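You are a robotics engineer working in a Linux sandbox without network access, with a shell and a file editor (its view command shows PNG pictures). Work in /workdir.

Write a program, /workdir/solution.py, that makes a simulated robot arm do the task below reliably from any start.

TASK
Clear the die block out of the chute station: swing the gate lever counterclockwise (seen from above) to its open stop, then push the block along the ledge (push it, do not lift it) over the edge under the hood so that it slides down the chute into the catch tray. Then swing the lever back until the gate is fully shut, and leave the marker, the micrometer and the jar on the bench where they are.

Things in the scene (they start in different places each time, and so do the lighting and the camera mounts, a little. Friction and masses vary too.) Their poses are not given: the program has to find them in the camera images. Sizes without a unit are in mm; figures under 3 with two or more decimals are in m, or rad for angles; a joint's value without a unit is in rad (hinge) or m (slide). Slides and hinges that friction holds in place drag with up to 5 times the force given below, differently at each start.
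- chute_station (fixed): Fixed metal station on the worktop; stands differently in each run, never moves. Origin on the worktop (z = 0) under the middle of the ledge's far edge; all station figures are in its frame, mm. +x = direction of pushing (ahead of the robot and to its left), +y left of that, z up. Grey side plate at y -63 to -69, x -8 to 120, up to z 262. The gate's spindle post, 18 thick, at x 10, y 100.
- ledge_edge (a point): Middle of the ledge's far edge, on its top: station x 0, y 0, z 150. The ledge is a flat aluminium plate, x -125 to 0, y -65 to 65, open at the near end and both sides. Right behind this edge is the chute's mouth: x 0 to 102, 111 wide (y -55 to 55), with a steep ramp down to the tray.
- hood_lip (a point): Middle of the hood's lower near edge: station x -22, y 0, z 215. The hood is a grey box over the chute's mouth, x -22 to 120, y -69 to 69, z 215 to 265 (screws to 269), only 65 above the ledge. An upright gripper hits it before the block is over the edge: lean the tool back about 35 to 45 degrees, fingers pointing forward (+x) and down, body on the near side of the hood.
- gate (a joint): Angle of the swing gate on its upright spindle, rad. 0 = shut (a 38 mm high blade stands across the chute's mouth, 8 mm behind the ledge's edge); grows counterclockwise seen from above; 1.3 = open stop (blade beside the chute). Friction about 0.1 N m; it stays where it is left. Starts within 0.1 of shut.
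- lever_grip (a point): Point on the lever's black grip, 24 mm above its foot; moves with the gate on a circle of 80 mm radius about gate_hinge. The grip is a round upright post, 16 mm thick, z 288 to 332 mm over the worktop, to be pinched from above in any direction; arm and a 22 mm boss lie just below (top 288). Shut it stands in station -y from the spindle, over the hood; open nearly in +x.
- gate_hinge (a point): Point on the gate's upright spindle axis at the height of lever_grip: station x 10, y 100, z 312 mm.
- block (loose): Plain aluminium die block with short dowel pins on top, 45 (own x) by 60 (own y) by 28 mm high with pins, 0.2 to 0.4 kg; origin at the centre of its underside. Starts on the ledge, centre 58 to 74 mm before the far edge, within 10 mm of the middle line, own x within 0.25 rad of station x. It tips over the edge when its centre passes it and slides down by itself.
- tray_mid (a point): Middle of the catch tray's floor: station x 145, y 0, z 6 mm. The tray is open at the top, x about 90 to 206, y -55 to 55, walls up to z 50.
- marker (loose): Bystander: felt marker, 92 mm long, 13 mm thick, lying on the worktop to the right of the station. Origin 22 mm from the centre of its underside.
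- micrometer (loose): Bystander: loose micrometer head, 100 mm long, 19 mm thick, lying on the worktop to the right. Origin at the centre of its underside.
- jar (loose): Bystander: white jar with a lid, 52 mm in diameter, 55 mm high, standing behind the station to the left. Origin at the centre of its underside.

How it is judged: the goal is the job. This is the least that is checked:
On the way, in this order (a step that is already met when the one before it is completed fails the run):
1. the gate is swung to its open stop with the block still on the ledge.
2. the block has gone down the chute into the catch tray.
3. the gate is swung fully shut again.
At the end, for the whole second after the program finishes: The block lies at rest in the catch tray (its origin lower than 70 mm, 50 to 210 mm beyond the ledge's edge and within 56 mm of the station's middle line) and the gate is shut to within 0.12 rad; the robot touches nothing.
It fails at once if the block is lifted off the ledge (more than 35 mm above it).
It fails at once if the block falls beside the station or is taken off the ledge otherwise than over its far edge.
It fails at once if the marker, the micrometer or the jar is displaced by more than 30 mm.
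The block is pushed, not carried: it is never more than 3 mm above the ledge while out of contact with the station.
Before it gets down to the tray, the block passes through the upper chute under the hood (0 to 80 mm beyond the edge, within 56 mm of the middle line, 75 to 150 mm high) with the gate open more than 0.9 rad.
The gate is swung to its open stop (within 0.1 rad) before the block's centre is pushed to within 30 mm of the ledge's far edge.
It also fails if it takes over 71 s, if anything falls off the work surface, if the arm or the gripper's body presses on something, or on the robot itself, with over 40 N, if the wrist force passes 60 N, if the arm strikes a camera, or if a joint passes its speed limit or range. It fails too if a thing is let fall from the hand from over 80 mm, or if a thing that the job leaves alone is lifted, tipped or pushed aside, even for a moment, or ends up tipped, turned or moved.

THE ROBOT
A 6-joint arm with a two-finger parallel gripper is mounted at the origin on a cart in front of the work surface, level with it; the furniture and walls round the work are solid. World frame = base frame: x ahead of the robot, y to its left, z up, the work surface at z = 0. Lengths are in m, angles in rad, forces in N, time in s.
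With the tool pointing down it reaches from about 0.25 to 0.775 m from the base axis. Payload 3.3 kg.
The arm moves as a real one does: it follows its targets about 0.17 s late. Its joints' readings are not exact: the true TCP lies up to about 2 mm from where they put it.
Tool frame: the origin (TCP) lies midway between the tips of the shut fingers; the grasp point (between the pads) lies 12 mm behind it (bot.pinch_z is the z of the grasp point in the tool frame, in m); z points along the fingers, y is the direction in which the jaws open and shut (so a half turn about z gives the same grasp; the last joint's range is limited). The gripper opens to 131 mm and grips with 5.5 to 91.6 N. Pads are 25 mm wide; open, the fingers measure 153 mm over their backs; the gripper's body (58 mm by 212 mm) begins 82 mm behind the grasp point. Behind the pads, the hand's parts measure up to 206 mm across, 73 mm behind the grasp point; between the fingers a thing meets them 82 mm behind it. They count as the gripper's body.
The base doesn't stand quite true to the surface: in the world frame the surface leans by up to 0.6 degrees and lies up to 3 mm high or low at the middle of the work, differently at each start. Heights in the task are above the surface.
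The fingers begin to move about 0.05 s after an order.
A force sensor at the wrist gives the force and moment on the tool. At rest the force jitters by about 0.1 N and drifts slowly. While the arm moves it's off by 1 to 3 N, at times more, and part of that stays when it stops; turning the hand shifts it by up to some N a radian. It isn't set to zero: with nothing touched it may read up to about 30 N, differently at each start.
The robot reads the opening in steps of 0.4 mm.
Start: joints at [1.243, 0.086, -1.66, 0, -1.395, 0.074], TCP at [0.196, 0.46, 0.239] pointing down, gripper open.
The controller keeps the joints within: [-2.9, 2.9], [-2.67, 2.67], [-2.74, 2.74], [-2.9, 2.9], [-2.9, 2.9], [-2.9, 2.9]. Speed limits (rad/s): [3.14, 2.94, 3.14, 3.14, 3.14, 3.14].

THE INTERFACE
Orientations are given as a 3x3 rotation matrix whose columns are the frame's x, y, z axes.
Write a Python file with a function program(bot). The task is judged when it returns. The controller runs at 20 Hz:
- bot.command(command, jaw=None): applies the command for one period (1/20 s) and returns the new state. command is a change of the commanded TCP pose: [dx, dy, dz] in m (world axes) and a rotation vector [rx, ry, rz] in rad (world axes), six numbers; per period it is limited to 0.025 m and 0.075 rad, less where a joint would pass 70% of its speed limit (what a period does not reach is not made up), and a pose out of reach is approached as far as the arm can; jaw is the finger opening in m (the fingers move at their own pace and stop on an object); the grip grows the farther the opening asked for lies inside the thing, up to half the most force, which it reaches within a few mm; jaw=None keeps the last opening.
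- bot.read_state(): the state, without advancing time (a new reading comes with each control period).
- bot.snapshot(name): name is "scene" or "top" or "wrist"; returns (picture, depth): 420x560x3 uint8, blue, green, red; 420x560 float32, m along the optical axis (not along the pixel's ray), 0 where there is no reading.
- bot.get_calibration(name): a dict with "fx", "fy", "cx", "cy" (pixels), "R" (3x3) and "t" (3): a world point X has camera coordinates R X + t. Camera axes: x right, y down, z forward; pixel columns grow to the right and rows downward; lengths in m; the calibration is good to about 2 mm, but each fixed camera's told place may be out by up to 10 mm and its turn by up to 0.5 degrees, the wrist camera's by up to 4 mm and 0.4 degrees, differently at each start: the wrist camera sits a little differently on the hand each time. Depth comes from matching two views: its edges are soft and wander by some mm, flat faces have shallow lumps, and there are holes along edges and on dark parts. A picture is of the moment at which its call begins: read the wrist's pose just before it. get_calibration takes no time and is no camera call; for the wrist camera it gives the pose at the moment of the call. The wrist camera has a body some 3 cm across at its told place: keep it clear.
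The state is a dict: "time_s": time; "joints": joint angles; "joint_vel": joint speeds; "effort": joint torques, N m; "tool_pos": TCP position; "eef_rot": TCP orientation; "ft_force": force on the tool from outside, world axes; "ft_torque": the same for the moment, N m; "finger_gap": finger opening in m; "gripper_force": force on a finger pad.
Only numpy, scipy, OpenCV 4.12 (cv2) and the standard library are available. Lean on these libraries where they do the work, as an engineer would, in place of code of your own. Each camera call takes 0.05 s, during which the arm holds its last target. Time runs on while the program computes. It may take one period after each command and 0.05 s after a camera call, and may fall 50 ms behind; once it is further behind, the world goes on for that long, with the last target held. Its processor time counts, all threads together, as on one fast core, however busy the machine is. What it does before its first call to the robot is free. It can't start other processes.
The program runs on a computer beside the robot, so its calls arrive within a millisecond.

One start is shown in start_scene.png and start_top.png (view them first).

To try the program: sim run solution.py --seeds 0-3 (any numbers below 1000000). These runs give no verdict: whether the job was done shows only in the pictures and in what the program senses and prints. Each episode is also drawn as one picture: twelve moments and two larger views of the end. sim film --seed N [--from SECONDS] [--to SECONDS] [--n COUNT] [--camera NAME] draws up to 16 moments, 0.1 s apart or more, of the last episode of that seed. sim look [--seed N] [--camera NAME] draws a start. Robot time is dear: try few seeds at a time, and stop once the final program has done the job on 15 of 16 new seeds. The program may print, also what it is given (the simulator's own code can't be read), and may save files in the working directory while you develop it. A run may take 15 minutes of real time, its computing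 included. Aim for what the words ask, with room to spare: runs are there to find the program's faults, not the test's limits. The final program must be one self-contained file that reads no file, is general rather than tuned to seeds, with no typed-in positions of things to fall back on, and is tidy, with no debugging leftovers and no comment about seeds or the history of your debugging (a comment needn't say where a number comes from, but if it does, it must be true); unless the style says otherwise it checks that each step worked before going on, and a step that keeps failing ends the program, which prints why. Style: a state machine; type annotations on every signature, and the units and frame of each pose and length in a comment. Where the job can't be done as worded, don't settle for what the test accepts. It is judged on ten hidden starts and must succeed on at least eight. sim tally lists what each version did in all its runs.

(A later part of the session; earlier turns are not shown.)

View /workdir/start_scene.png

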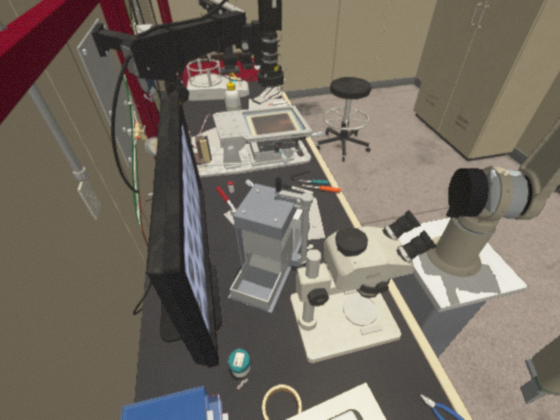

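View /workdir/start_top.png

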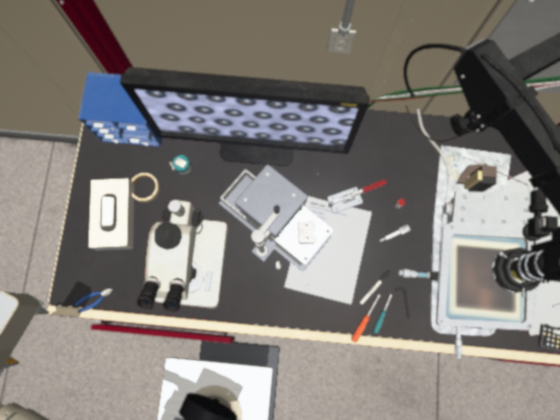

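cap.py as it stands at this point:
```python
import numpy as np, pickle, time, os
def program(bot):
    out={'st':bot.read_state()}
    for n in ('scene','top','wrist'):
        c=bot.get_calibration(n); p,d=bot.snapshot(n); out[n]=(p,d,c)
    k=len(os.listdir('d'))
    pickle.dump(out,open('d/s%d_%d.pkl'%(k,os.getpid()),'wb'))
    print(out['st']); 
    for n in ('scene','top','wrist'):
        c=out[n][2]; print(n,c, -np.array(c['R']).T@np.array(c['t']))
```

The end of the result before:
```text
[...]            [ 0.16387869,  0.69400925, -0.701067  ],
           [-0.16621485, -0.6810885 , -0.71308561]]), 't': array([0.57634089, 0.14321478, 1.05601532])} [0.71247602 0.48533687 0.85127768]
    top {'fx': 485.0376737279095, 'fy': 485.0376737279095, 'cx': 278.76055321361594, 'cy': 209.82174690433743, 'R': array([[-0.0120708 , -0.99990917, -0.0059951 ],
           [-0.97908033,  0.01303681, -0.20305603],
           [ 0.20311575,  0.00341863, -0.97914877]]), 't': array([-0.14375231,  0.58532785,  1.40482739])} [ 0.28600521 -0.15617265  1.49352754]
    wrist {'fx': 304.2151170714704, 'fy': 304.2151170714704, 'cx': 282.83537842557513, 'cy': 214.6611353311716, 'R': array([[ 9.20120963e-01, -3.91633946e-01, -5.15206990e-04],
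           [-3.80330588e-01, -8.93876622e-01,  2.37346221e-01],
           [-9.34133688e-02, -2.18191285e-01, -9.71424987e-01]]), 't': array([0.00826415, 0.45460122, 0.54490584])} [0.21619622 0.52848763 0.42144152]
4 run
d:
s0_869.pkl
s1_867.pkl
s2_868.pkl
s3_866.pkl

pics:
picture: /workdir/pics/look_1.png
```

```bash
cd /workdir; cat > v.py <<'E'
import numpy as np, pickle, cv2, glob
def cloud(d,c):
    v,u=np.mgrid[:420,:560]
    P=np.stack([(u-c['cx'])/c['fx']*d,(v-c['cy'])/c['fy']*d,d],-1)
    return (P-c['t'])@c['R']
if __name__=='__main__':
  rows=[]
  for f in sorted(glob.glob('d/s*.pkl')):
    o=pickle.load(open(f,'rb'))
    p,d,c=o['top']; W=cloud(d,c)
    h=cv2.applyColorMap(np.clip(W[...,2]/0.5*255,0,255).astype(np.uint8),cv2.COLORMAP_TURBO); h[d==0]=0
    rows.append(np.vstack([cv2.resize(x[130:330,190:390],None,fx=2.4,fy=2.4,interpolation=cv2.INTER_CUBIC) for x in (p,h)]))
  cv2.imwrite('pics/a.png',np.hstack(rows))
  h=cv2.applyColorMap(np.clip(W[...,2]/0.8*255,0,255).astype(np.uint8),cv2.COLORMAP_TURBO); h[d==0]=0
  cv2.imwrite('pics/b.png',cv2.resize(h,None,fx=2,fy=2))
  for (u,v) in [(168,236),(150,295),(172,295),(178,208),(250,90),(135,80),(350,100),(270,200),(305,235),(520,270),(480,70)]:
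    print(u,v,W[v,u].round(3))
E
python3 v.py
```

View /workdir/pics/a.png

View /workdir/pics/b.png

View /workdir/pics/look_1.png

```text
168 236 [0.455 0.112 0.352]
150 295 [0.32  0.152 0.344]
172 295 [0.319 0.1   0.351]
178 208 [0.539 0.11  0.254]
250 90 [ 0.783 -0.085  0.417]
135 80 [ 0.308 -0.141  1.473]
350 100 [ 0.933 -0.385 -0.005]
270 200 [ 0.308 -0.141  1.473]
305 235 [ 0.308 -0.141  1.473]
520 270 [ 0.37  -0.794  0.16 ]
480 70 [ 0.772 -0.574  0.523]
```

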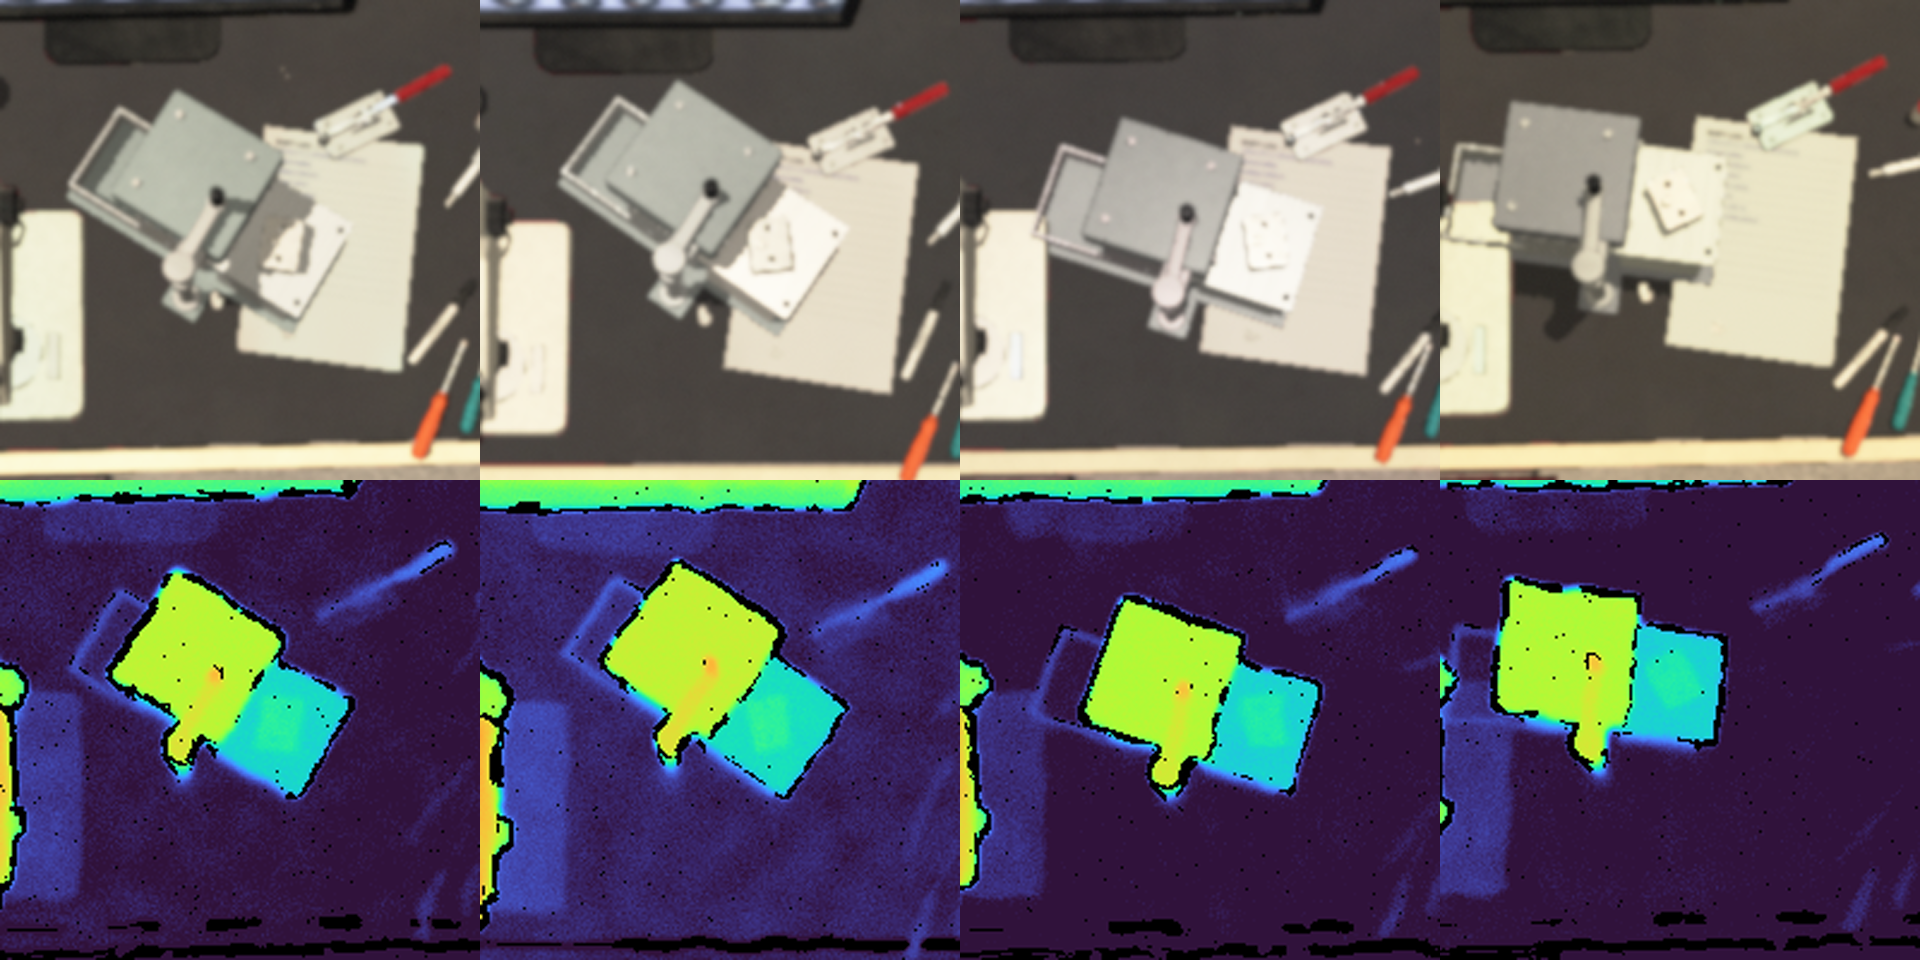

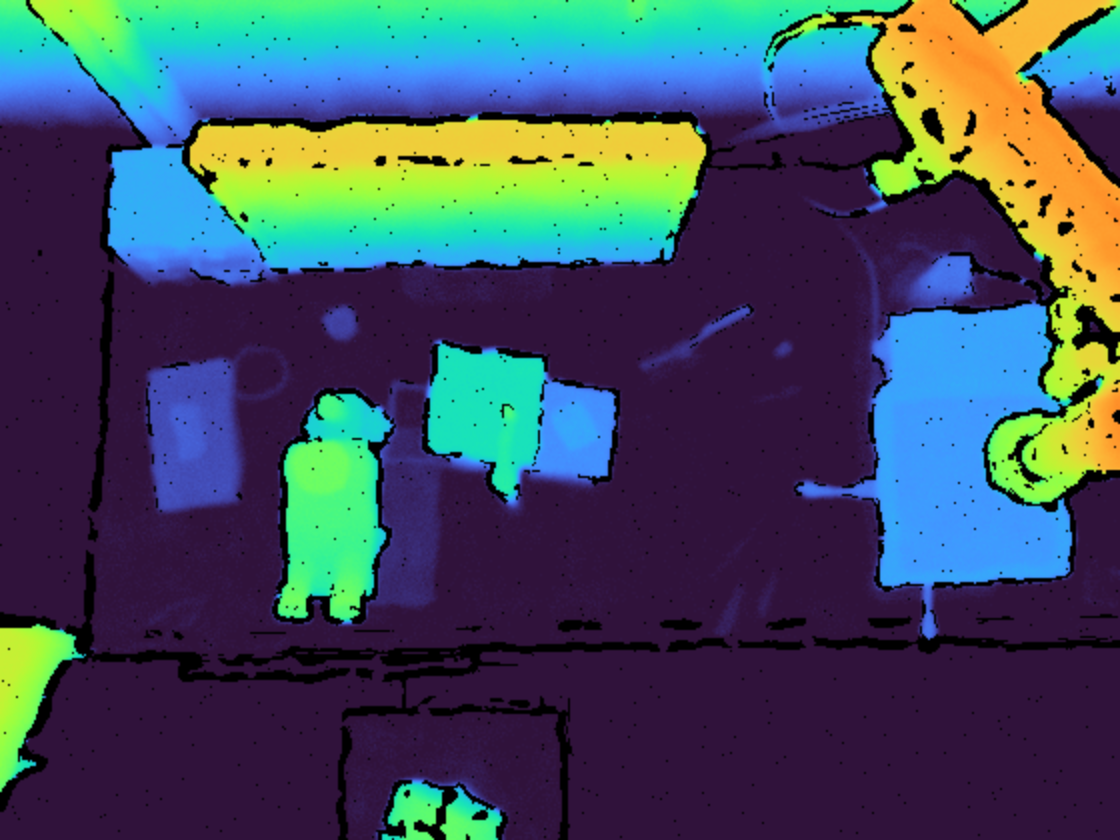

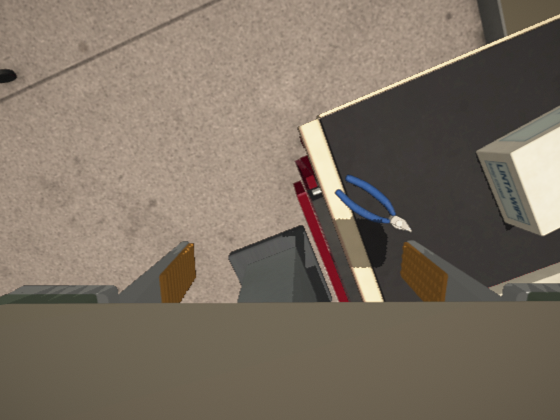

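```bash
cd /workdir; cat > co.py <<'E'
import numpy as np, cv2
def cloud(d,c):
    v,u=np.mgrid[:420,:560]
    P=np.stack([(u-c['cx'])/c['fx']*d,(v-c['cy'])/c['fy']*d,d],-1)
    return (P-c['t'])@c['R']
def coarse(d,c):
    W=cloud(d,c); r=np.hypot(W[...,0],W[...,1]); ok=(d>0)&(r>.25)&(r<.8)&(W[...,0]>.2)
    def blobs(z0,z1):
        m=(ok&(W[...,2]>z0)&(W[...,2]<z1)).astype(np.uint8)
        m=cv2.morphologyEx(m,cv2.MORPH_CLOSE,np.ones((3,3),np.uint8)); m2=cv2.morphologyEx(m,cv2.MORPH_OPEN,np.ones((9,9),np.uint8))
        n,l=cv2.connectedComponents(m2); o=[]
        for i in range(1,n):
            p=W[(l==i)&ok][:,:2].astype(np.float32)
            if len(p)>300: o.append(cv2.minAreaRect(p))
        return o
    best=None
    for h in blobs(.245,.31):
        for l in blobs(.13,.195):
            v=np.subtract(h[0],l[0]); e=abs(np.linalg.norm(v)-.125)+abs(h[1][0]-.14)+abs(h[1][1]-.14)+abs(max(l[1])-.13)
            if best is None or e<best[0]:
                a=np.arctan2(v[1],v[0]); b=np.radians(h[2]); a=b+np.round((a-b)/(np.pi/2))*np.pi/2
                best=(e,np.array(h[0])-.049*np.array([np.cos(a),np.sin(a)]),a)
    return best
E
cat co.py > cap.py; cat >> cap.py <<'E'
import pickle, os
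from scipy.spatial.transform import Rotation as Ro
def program(bot):
    log=[]; out={'views':[]}
    for n in ('scene','top'):
        c=bot.get_calibration(n); p,d=bot.snapshot(n); out[n]=(p,d,c)
    e,o,a=coarse(d,c); print(e,o,a); out['coarse']=(o,a)
    s=bot.read_state(); cur=[s['tool_pos'].copy(),Ro.from_matrix(s['eef_rot'])]
    def down(y,lean=0): return Ro.from_euler('z',y)*Ro.from_euler('y',-lean)*Ro.from_euler('x',np.pi)
    def go(p,R,jaw=None,settle=8):
        p=np.array(p); p0,R0=cur; rv=(R*R0.inv()).as_rotvec()
        n=int(max(np.linalg.norm(p-p0)/.010,np.linalg.norm(rv)/.035,4))+1
        u=(1-np.cos(np.linspace(0,np.pi,n+1)))/2
        for du in np.diff(u): log.append(bot.command(np.r_[(p-p0)*du,rv*du],jaw))
        for i in range(settle): log.append(bot.command(np.zeros(6),jaw))
        cur[:]=p,R; s=log[-1]
        print(round(s['time_s'],2),(s['tool_pos']-p).round(4),s['joints'].round(2),s['ft_force'].round(1))
    def snap():
        s=bot.read_state(); c=bot.get_calibration('wrist'); p,d=bot.snapshot('wrist'); out['views'].append((p,d,c,s))
    S=lambda x,y,z: np.r_[o+np.array([[np.cos(a),-np.sin(a)],[np.sin(a),np.cos(a)]])@[x,y],z]
    go([.196,.46,.46],down(1.169),settle=0)
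    go([.42,.2,.46],down(a),settle=0)
    go(S(-.06,0,.44),down(a)); snap()
    go(S(-.08,0,.37),down(a)); snap()
    go(S(-.14,0,.30),down(a,.35)); snap()
    go(S(-.16,0,.22),down(a,.7),jaw=.025); snap()
    go(S(-.08,0,.42),down(a),jaw=.131); snap()
    go(S(.09,0,.42),down(a)); snap()
    out['log']=log
    pickle.dump(out,open('d/w_%.3f.pkl'%a,'wb'))
E
sim run cap.py --seeds 0,3; ls d pics
```

```text
seed 0: ran (12.6 s)
  peaks (forces smoothed over 0.04 s; joint_speed as a share of its limit): {'wrist_N': 2.39, 'joint_speed': 0.31}
  printed:
    0.03445270412230761 [ 0.55737184 -0.17095961] 0.9356471873550483
    1.25 [-0.0004  0.0005 -0.0093] [ 1.24  0.11 -1.18  0.   -1.84  0.07] [ 3.   6.1 -9.2]
    3.0 [-0.0084  0.005   0.0005] [ 0.54  0.02 -1.25  0.   -1.87 -0.4 ] [  3.8   4.8 -10.4]
    5.6 [-0.      0.0006  0.0008] [-0.33  0.29 -0.99  0.   -1.86 -1.27] [  3.6   6.1 -10.4]
    6.45 [0.0007 0.0002 0.0012] [-0.37  0.24 -1.2   0.   -1.7  -1.3 ] [  3.7   6.3 -10.1]
    7.4 [0.0007 0.0006 0.0025] [-0.69  0.21 -1.4   0.35 -1.56 -1.64] [ 3.8  6.  -9.3]
    8.4 [0.001  0.     0.0007] [-0.92  0.35 -1.49  0.67 -1.54 -1.97] [ 3.3  5.6 -8.6]
    9.95 [-0.001  -0.0003 -0.0001] [-0.37  0.26 -1.07  0.   -1.81 -1.3 ] [  3.7   5.9 -10.2]
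    11.25 [-0.0004 -0.0004  0.0006] [-0.1   0.43 -0.85  0.   -1.86 -1.04] [  3.5   5.9 -10.6]
seed 3: ran (12.7 s)
  peaks (forces smoothed over 0.04 s; joint_speed as a share of its limit): {'wrist_N': 2.34, 'joint_speed': 0.26}
  printed:
    0.03132488564447812 [ 0.51376048 -0.18327604] 1.283281189193833
    1.25 [-0.0003  0.0007 -0.0099] [ 1.24  0.11 -1.18  0.   -1.84  0.07] [ 2.6 -0.2  1.3]
    3.0 [-0.0083  0.0052  0.0003] [ 0.54  0.02 -1.25  0.   -1.87 -0.73] [ 2.9 -0.7 -0.2]
    5.65 [0.     0.0007 0.0008] [-0.38  0.25 -1.04  0.   -1.85 -1.67] [3.1 0.1 0.1]
    6.5 [0.0006 0.0002 0.0014] [-0.42  0.22 -1.22  0.   -1.7  -1.7 ] [2.7 0.2 0.3]
    7.5 [0.0006 0.0008 0.0022] [-0.72  0.37 -1.2   0.32 -1.71 -1.98] [ 2.8 -0.1  0.2]
    8.5 [0.0005 0.0005 0.0011] [-0.89  0.61 -1.14  0.57 -1.79 -2.17] [ 2.6 -0.2  0.2]
    10.05 [-0.0004 -0.0005 -0.0003] [-0.42  0.25 -1.09  0.   -1.8  -1.7 ] [ 2.7  0.1 -0.1]
    11.35 [-0.0008 -0.0005  0.0007] [-0.11  0.22 -1.12  0.   -1.8  -1.39] [ 2.7  0.  -0.2]
seed 0 drawn, picture: /workdir/pics/film_6_0.png
seed 3 drawn, picture: /workdir/pics/film_6_3.png
2 run
d:
s0_869.pkl
s1_867.pkl
s2_868.pkl
s3_866.pkl
w_0.936.pkl
w_1.283.pkl

pics:
a.png
b.png
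film_6_0.png
film_6_3.png
look_1.png
```

```bash
cd /workdir; cat > v2.py <<'E'
import numpy as np, pickle, cv2, glob,sys
from co import cloud
for k,f in enumerate(sorted(glob.glob('d/w_*.pkl'))):
    o=pickle.load(open(f,'rb')); rows=[]
    for p,d,c,s in o['views']:
        W=cloud(d,c)
        h=cv2.applyColorMap(np.clip((W[...,2]-.1)/0.25*255,0,255).astype(np.uint8),cv2.COLORMAP_TURBO); h[d==0]=0
        rows.append(np.vstack([p[:320],h[:320]]))
    cv2.imwrite('pics/w%d.png'%k,np.vstack([np.hstack(rows[:3]),np.hstack(rows[3:])]))
E
python3 v2.py
```

View /workdir/pics/w0.png

View /workdir/pics/w1.png

View /workdir/pics/film_6_3.png

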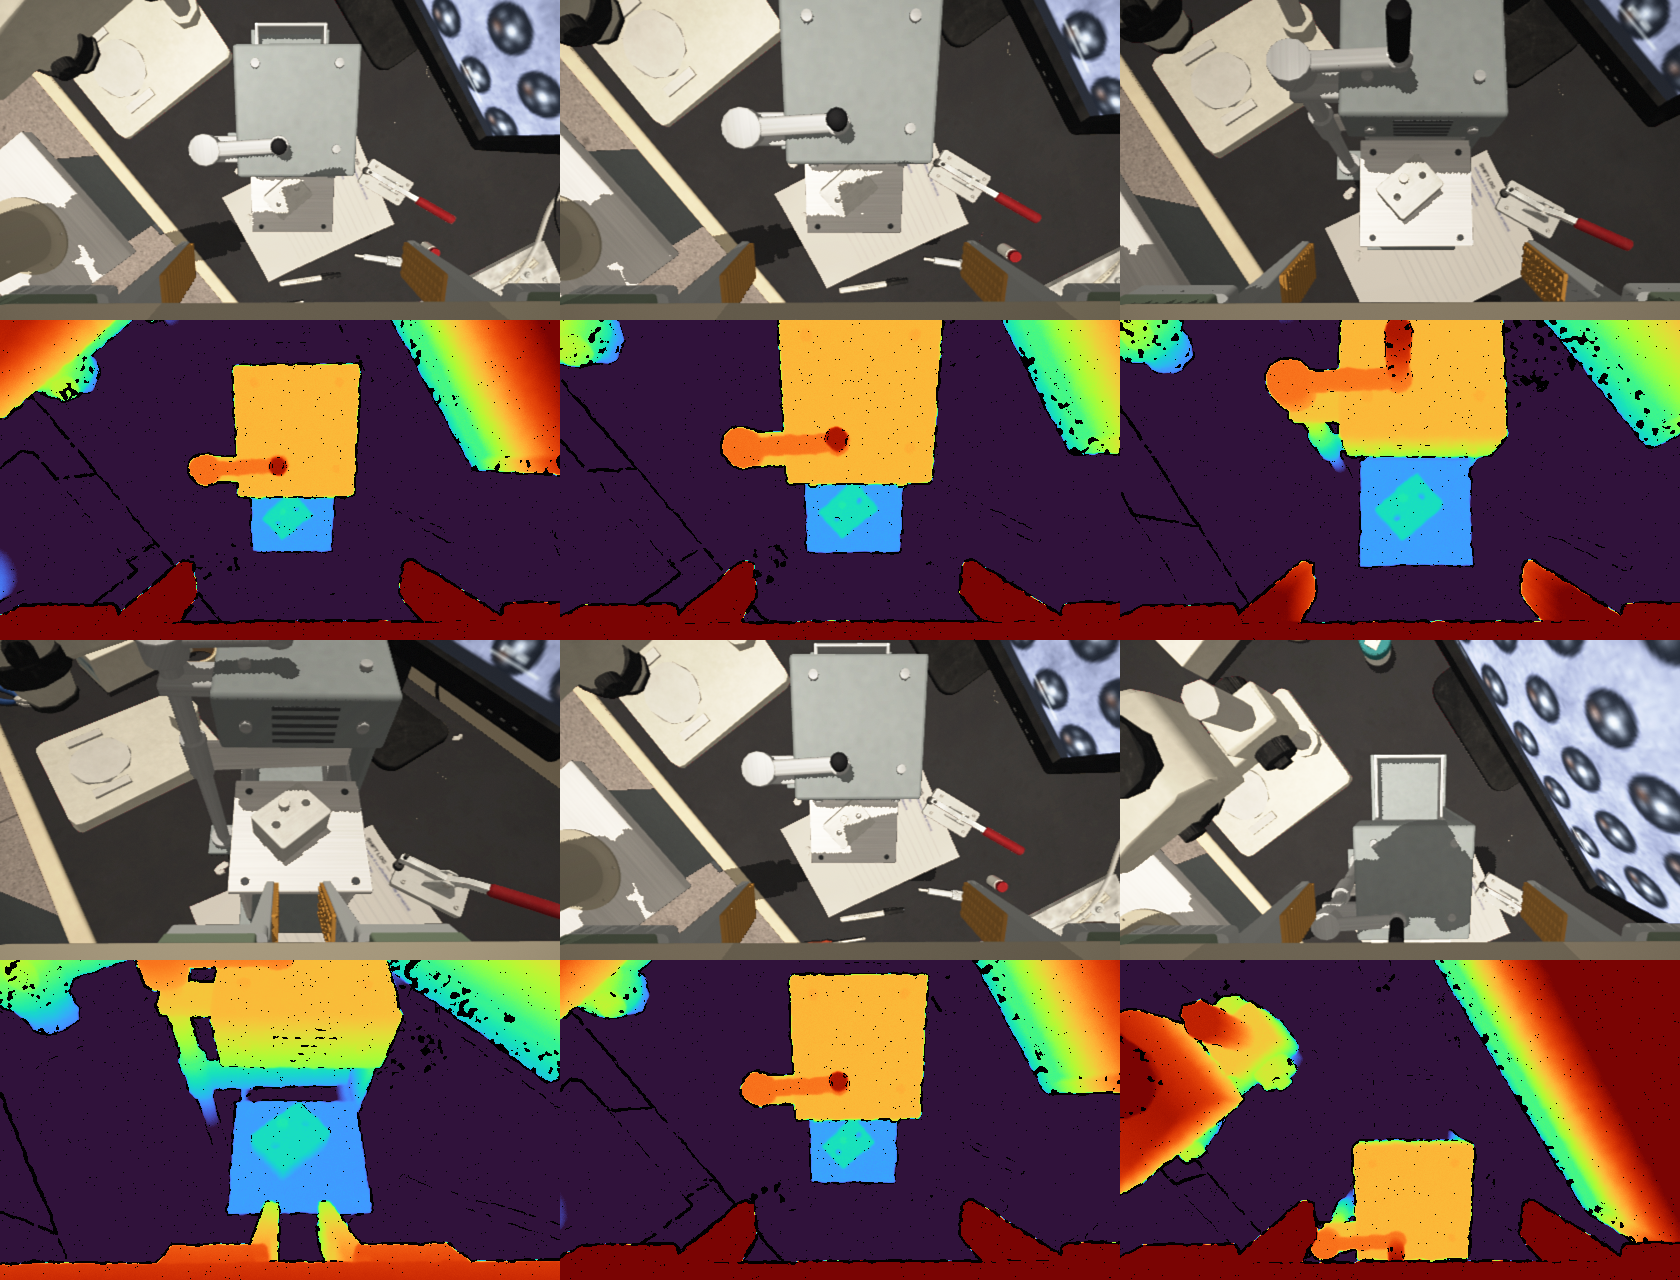

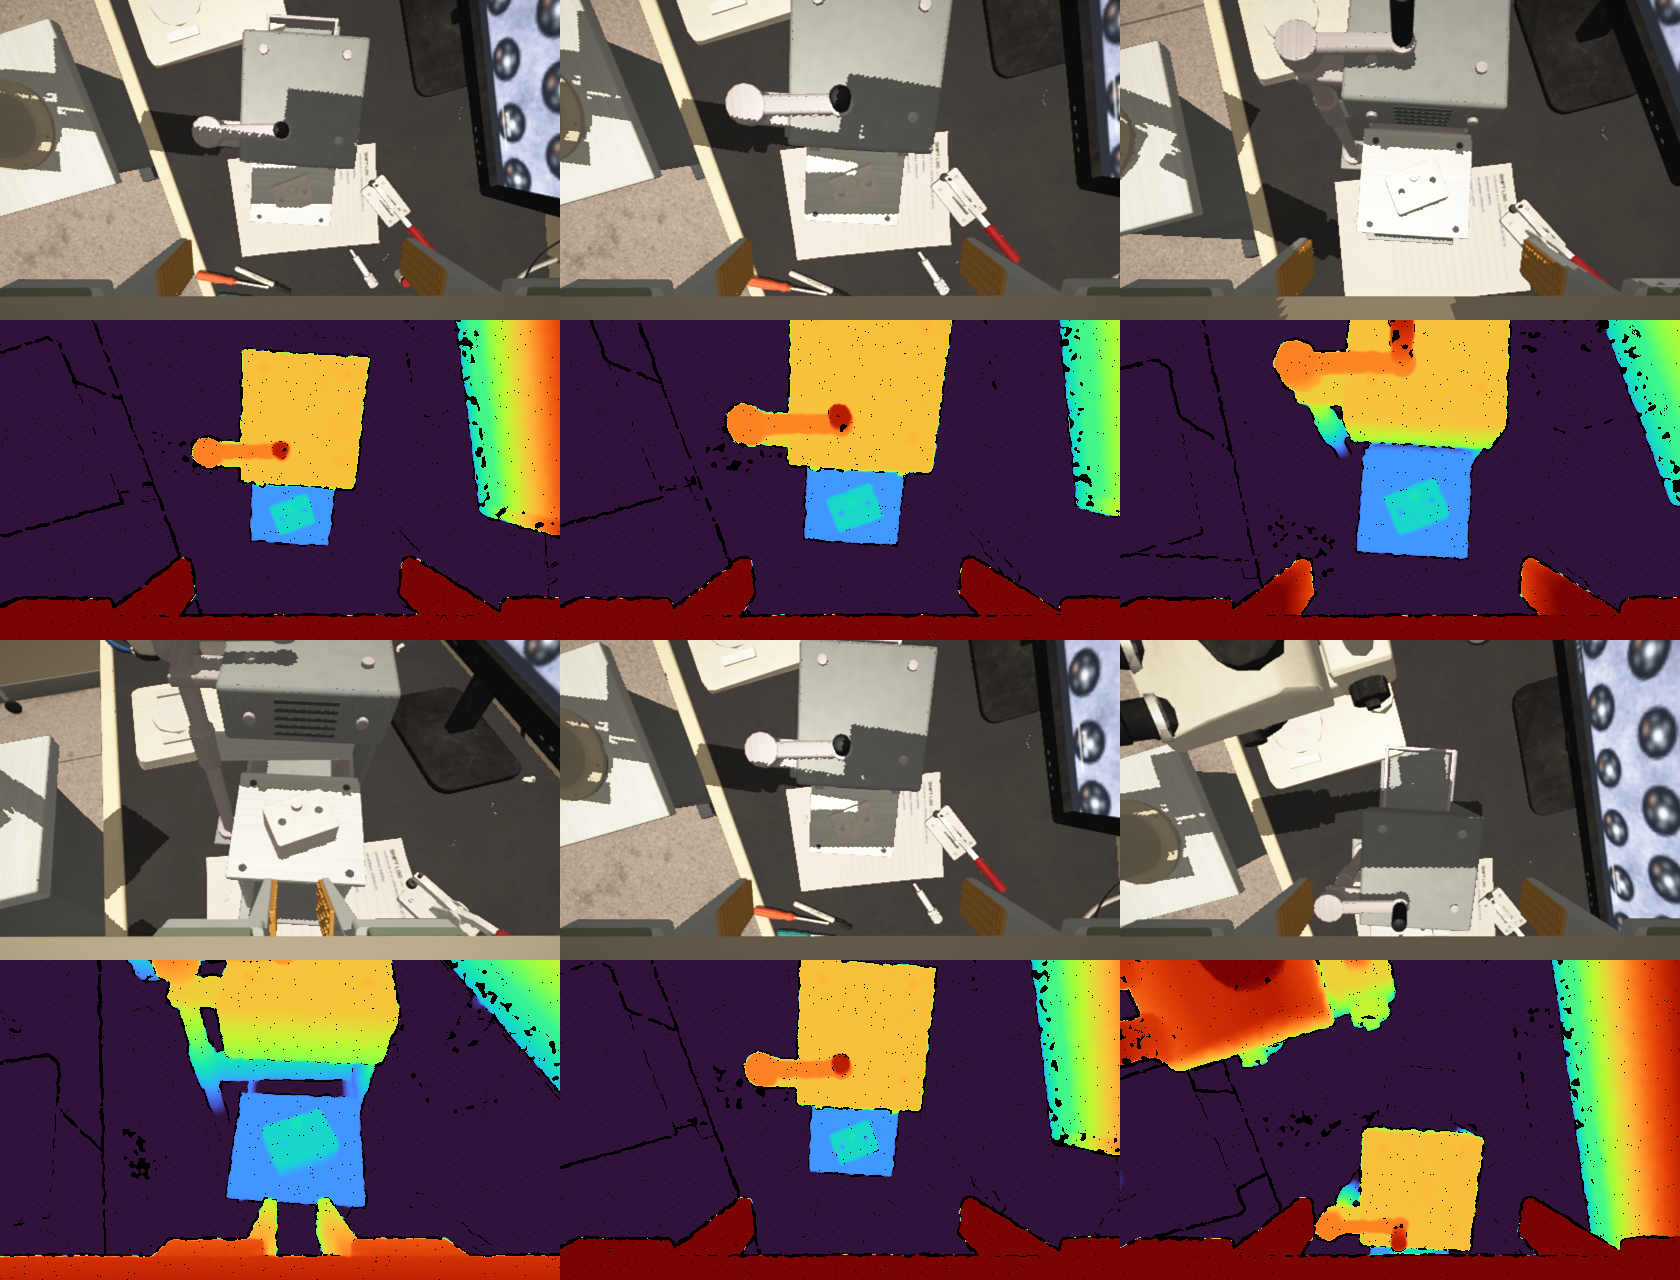

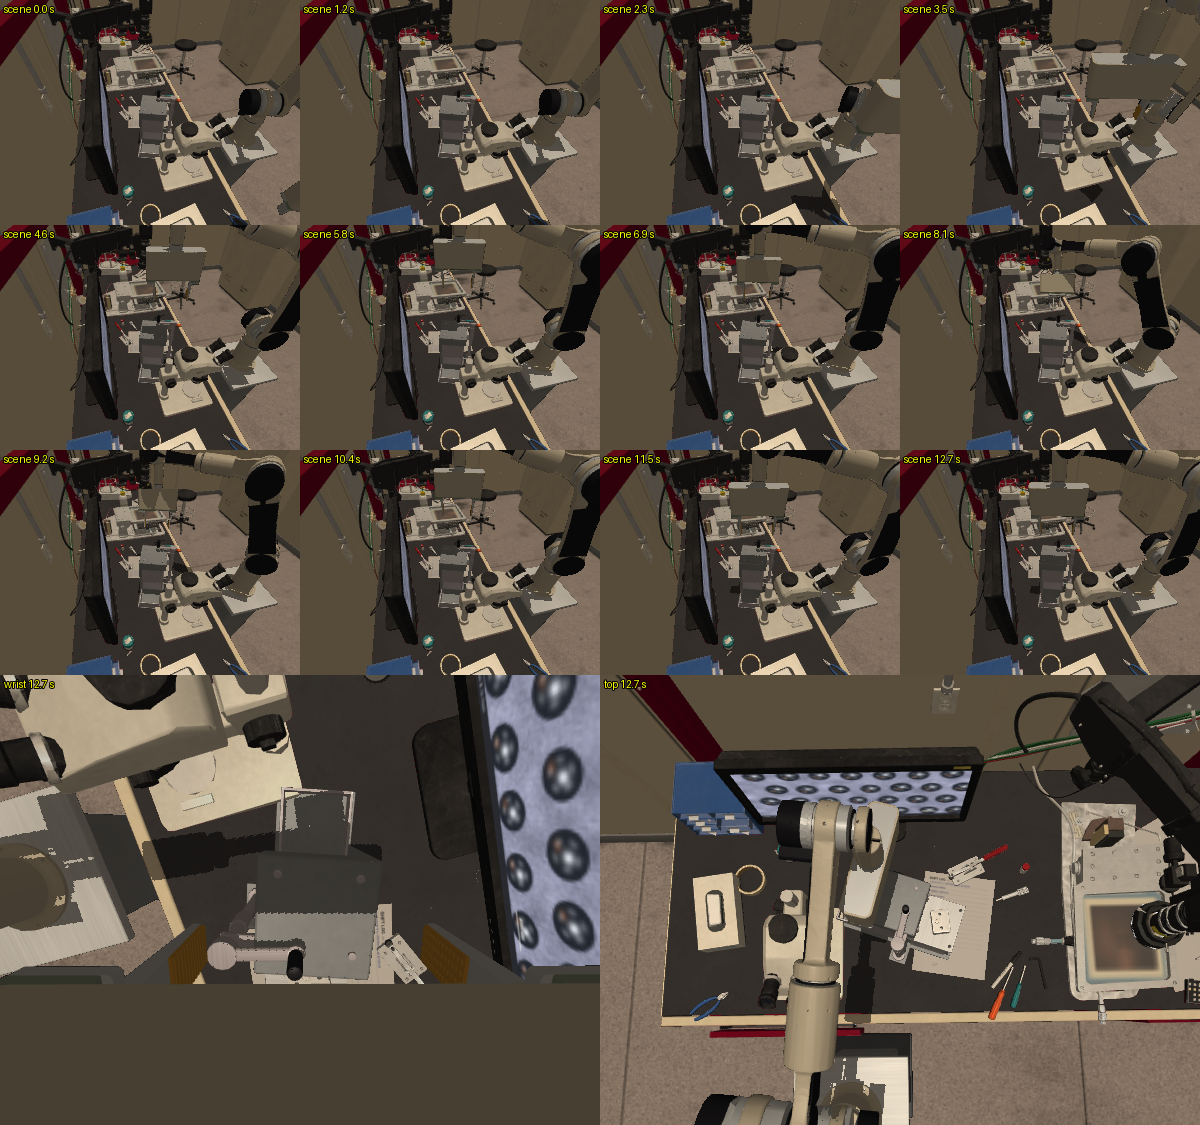

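```bash
cd /workdir; cat > v3.py <<'E'
import numpy as np, pickle, cv2, glob,sys
from co import cloud
np.set_printoptions(precision=1,suppress=True,linewidth=150)
def rect(W,ok,z0,z1,near,k=3):
    m=(ok&(W[...,2]>z0)&(W[...,2]<z1)&near).astype(np.uint8)
    m=cv2.morphologyEx(m,cv2.MORPH_OPEN,np.ones((k,k),np.uint8))
    n,l,st,_=cv2.connectedComponentsWithStats(m)
    if n<2: return None
    i=1+np.argmax(st[1:,4]); p=W[l==i]; r=cv2.minAreaRect((p[:,:2]*1000).astype(np.float32))
    return np.r_[r[0],r[1],r[2],np.median(p[:,2])*1000,len(p)]
ims=[]
for k,f in enumerate(sorted(glob.glob('d/w_*.pkl'))):
    o=pickle.load(open(f,'rb')); O,a=o['coarse']; R=np.array([[np.cos(a),-np.sin(a),0],[np.sin(a),np.cos(a),0],[0,0,1]])
    for p,d,c,s in o['views']:
        W=(cloud(d,c)-np.r_[O,0])@R; ok=d>0; near=(abs(W[...,0])<.15)&(abs(W[...,1])<.13)
        print('hood',rect(W,ok,.259,.272,near&(W[...,1]<.08)),'ledge',rect(W,ok,.143,.157,near))
        print('    blk',rect(W,ok,.166,.185,near&(W[...,0]<-.01)),'grip',rect(W,ok,.322,.340,near))
    for vi in (0,3):
      p,d,c,s=o['views'][vi]
      T=(cloud(d,c)-s['tool_pos'])@s['eef_rot']*1000; m=(d>0)&(T[...,2]<8)&(T[...,2]>-70)&(abs(T[...,0])<30)&(abs(T[...,1])<90)
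      T=T[m]; print('gap',s['finger_gap'])
      for z in range(4,-50,-5):
        for sg in (1,-1):
          q=T[(T[:,2]<z)&(T[:,2]>z-5)&(T[:,1]*sg>0)]
          if len(q)>3: print(z,sg,np.percentile(q[:,0],[2,98]),np.percentile(q[:,1],[2,98]),len(q),end=' | ')
        print()
    p,d,c,s=o['views'][3]; ims.append(cv2.resize(p[100:320,180:380],None,fx=4,fy=4,interpolation=cv2.INTER_CUBIC))
    for nm in ('top','scene'):
      p,d,c=o[nm]; W=(cloud(d,c)-np.r_[O,0])@R; print(nm,rect(W,d>0,.25,.28,(abs(W[...,0])<.15)&(abs(W[...,1])<.08)))
cv2.imwrite('pics/a.png',np.hstack(ims))
E
python3 v3.py
```

View /workdir/pics/a.png

```text
hood [   41.6     1.5   141.8   156.1     0.1   268.5 14627. ] ledge [ -88.5   -6.5  131.6   85.8   89.9  153.  2785. ]
    blk [ -69.8    2.2   49.6   63.    40.9  180.8 1141. ] grip [  6.5  13.8  11.6  15.1  90.  334.9 180. ]
hood [   39.1     1.7   156.3   136.2    89.9   268.4 23197. ] ledge [ -85.4   -6.6   93.2  130.1    0.3  152.9 4230. ]
    blk [ -69.9    1.5   50.2   62.8   41.2  180.8 1674. ] grip [  7.1  11.8  13.   16.   80.6 335.  341. ]
hood [   20.5     1.5   103.3   157.2     0.8   267.1 14998. ] ledge [ -66.4   -7.3  128.7  130.6    0.7  152.1 9009. ]
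    blk [ -66.5    1.    49.6   63.4   40.9  180.  2310. ] grip [  8.9  10.8  22.5  14.9   0.3 333.1 689. ]
hood [    7.9     0.6    79.9   159.6     1.5   265.9 11710. ] ledge [  -56.     -9.7   134.9   157.1    89.8   151.1 10488. ]
    blk [ -64.2    0.4   54.    67.5   43.3  178.9 3183. ] grip None
hood [   42.1     1.4   155.6   141.6    89.3   268.4 17381. ] ledge [ -84.6   -6.7  129.6   93.3   89.9  153.  3497. ]
    blk [ -68.6    2.    49.    63.    40.2  180.7 1304. ] grip [  6.7  12.6  14.1  14.5  89.1 335.  221. ]
hood [   41.7     3.6   152.2   143.8    89.6   268.5 11840. ] ledge None
    blk None grip [ 11.7  16.8   7.2  13.6  20.1 330.7 111. ]
gap 0.13104000000000002
4 1 [-17.5   9.3] [69.2 79.2] 15 | 4 -1 [-9.8  7.6] [-77.7 -65.7] 8 | 
-1 1 [-15.8  10.1] [67.1 78.5] 57 | -1 -1 [-14.    9.3] [-80.3 -63.8] 29 | 
-6 1 [-15.4  10.2] [66.5 76.6] 140 | -6 -1 [-13.4   9.9] [-71.8 -63.1] 95 | 
-11 1 [-14.9  10.7] [66.5 76.7] 155 | -11 -1 [-15.2  10.5] [-72.7 -63.3] 135 | 
-16 1 [-13.6  10.7] [66.3 78.4] 188 | -16 -1 [-12.1  10.8] [-74.3 -63.3] 156 | 
-21 1 [-11.3  10.3] [66.7 74.5] 206 | -21 -1 [-11.9  11.1] [-80.8 -63.7] 168 | 
-26 1 [-12.1  10.8] [66.6 77.9] 207 | -26 -1 [-11.7  11. ] [-75.4 -63.6] 180 | 
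-31 1 [-11.5  10.9] [66.5 79.3] 246 | -31 -1 [-11.5  10.1] [-75.2 -63.5] 190 | 
-36 1 [-9.7 10.7] [66.4 76.4] 276 | -36 -1 [-9.6 10.4] [-80.2 -63.1] 191 | 
-41 1 [-7.9 10.6] [66.5 78.5] 259 | -41 -1 [-7.8 10.3] [-74.9 -63. ] 231 | 
-46 1 [-4.7 10.8] [66.8 77.8] 362 | -46 -1 [-5.1 10.3] [-75.  -63.1] 298 | 
gap 0.025116
4 1 [-11.8   8.4] [14.9 32.1] 18 | 4 -1 [-19.7   8.8] [-19.7 -10.9] 9 | 
-1 1 [-11.5   9.7] [14.3 30.9] 26 | -1 -1 [-2.7  9.5] [-22.7 -10.8] 15 | 
-6 1 [-14.2  10.4] [14.2 24.4] 48 | -6 -1 [-16.2  10.5] [-20.7 -10.7] 41 | 
-11 1 [-11.6  10.3] [13.8 23.5] 68 | -11 -1 [-4.2 10.6] [-22.2 -10.7] 51 | 
-16 1 [-15.1  10.4] [13.7 26.2] 91 | -16 -1 [ 4.7 10.6] [-21.1 -11.2] 50 | 
-21 1 [-8.8 10.7] [13.8 30.6] 96 | -21 -1 [ 4.4 10.5] [-21.6 -11. ] 54 | 
-26 1 [-13.2  10.7] [13.9 23.6] 114 | -26 -1 [-6.6 10.7] [-46. -11.] 61 | 
-31 1 [-10.3  10.2] [13.7 25.2] 114 | -31 -1 [-0.5 11. ] [-20.2 -10.9] 63 | 
-36 1 [-7.5 10.3] [13.5 29.1] 114 | -36 -1 [-8.3 11. ] [-35.3 -10.8] 89 | 
-41 1 [-5.4 10.6] [13.8 33.4] 137 | -41 -1 [ 0.6 10.7] [-34.  -10.8] 104 | 
-46 1 [-3.6 10.8] [14.1 23.6] 227 | -46 -1 [-2.8 10.6] [-22.4 -11.1] 183 | 
top [  47.9   -6.8  145.7  144.1   89.5  275.  2165. ]
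scene [  40.3    2.3  148.9  150.6   85.7  268.3 1893. ]
hood [   54.1   -11.4   138.2   139.9    86.9   264.5 14568. ] ledge [ -72.    -5.4  127.7   93.2   87.5  149.3 3027. ]
    blk [ -67.3   -7.2   47.4   60.6   21.2  176.9 1146. ] grip [ 21.5  11.1  12.9  12.4   0.2 330.5 156. ]
hood [   47.2   -12.4   136.2   127.3    86.1   264.3 20795. ] ledge [ -69.4   -6.2  128.2   97.3   86.7  149.1 4616. ]
    blk [ -67.5   -7.4   47.5   61.3   20.5  176.8 1651. ] grip [ 22.6   9.2  14.5  14.2   1.1 330.4 354. ]
hood [   31.    -11.    138.     99.5    86.4   263.6 13345. ] ledge [ -55.2   -7.9  131.3  129.    87.3  148.8 8699. ]
    blk [ -66.4   -8.4   47.8   62.    21.1  176.5 2213. ] grip [-139.8  -68.5   11.3   18.    47.   330.9  513. ]
hood [  12.4  -11.3   69.7  139.6    0.1  262.8 9330. ] ledge [ -52.7   -9.6  133.9  142.    87.3  148.2 9912. ]
    blk [ -65.5   -8.2   51.6   64.1   21.   175.8 2990. ] grip None
hood [   53.8   -11.9   138.1   140.5    86.6   264.4 17302. ] ledge [ -69.6   -5.9  127.5   98.5   87.6  149.2 3770. ]
    blk [ -66.9   -7.3   45.9   61.    21.4  176.8 1279. ] grip [ 21.9   9.9  14.2  13.    0.5 330.3 233. ]
hood [   55.5    -9.2   137.2   141.3    85.6   264.8 11697. ] ledge [-77.1  47.5  12.3  29.7   5.1 149.8 106. ]
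    blk [-63.1 -16.4  41.2  10.1  85.4 178.3  91. ] grip [ 23.5  13.1  15.7  13.1   7.3 330.2 170. ]
gap 0.13104000000000002
4 1 [-29.3  11.2] [51.9 81.8] 26 | 4 -1 [-24.7   6.7] [-77.9 -66.1] 9 | 
-1 1 [-24.2  12.4] [53.7 82.8] 31 | -1 -1 [-15.6  11.5] [-74.1 -64.7] 32 | 
-6 1 [-15.4  12.6] [65.4 76.1] 127 | -6 -1 [-14.9  12.2] [-74.6 -64.1] 97 | 
-11 1 [-11.6  12.5] [65.1 77.6] 171 | -11 -1 [-14.9  12.6] [-72.9 -64.3] 151 | 
-16 1 [-10.8  12.4] [65.3 75.2] 168 | -16 -1 [-9.9 12.8] [-75.7 -64.3] 150 | 
-21 1 [-9.5 12.6] [65.2 74.7] 199 | -21 -1 [-10.3  12.7] [-72.4 -64.4] 159 | 
-26 1 [-8.8 13.1] [65.4 74.1] 220 | -26 -1 [-9.1 12.8] [-79.  -64.4] 185 | 
-31 1 [-8.2 13.3] [65.7 73.9] 227 | -31 -1 [-8.5 12.7] [-74.9 -64.4] 182 | 
-36 1 [-6.8 13.4] [65.6 77.9] 246 | -36 -1 [-6.1 12.9] [-74.7 -64.2] 200 | 
-41 1 [-4.1 13.6] [65.3 74.9] 254 | -41 -1 [-3.7 13. ] [-74.6 -64.1] 196 | 
-46 1 [-1.7 13. ] [65.5 77. ] 296 | -46 -1 [-1.3 12.9] [-74.9 -63.9] 223 | 
gap 0.025116
4 1 [-17.3  11.2] [14.  48.4] 16 | 4 -1 [-23.7   9.9] [-26.   -4.6] 12 | 
-1 1 [-22.4  12.4] [13.6 31.2] 21 | -1 -1 [ 1.6 11.8] [-21.6 -12. ] 15 | 
-6 1 [-15.  13.] [11.8 28.3] 45 | -6 -1 [-21.3  12.2] [-47.4 -12. ] 34 | 
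-11 1 [-11.5  13.1] [12.6 29.5] 67 | -11 -1 [ 2.6 12.6] [-21.9 -12.2] 36 | 
-16 1 [-9.2 12.9] [12.6 25.5] 76 | -16 -1 [-8.5 12.5] [-25.9 -11.8] 41 | 
-21 1 [-10.3  12.9] [12.5 27.7] 92 | -21 -1 [-13.7  12.9] [-24.2 -11.7] 57 | 
-26 1 [-7.4 12.9] [12.7 27.9] 98 | -26 -1 [-10.  13.] [-21.4 -11.7] 55 | 
-31 1 [-5.7 12.9] [12.6 23.7] 109 | -31 -1 [ 7.6 13.2] [-21.5 -11.9] 56 | 
-36 1 [-6.5 13. ] [12.6 24.4] 119 | -36 -1 [-0.7 13.2] [-26.8 -11.8] 91 | 
-41 1 [-2.9 12.9] [12.6 24.7] 129 | -41 -1 [-1.8 13.1] [-22.6 -11.7] 86 | 
-46 1 [-0.2 12.8] [12.8 39.1] 176 | -46 -1 [ 0.3 13.2] [-32.6 -12. ] 134 | 
top [  47.4   -6.2  144.8  137.7   87.6  262.9 2390. ]
scene [  60.     0.   154.8  147.1   88.4  262.1 1704. ]
```

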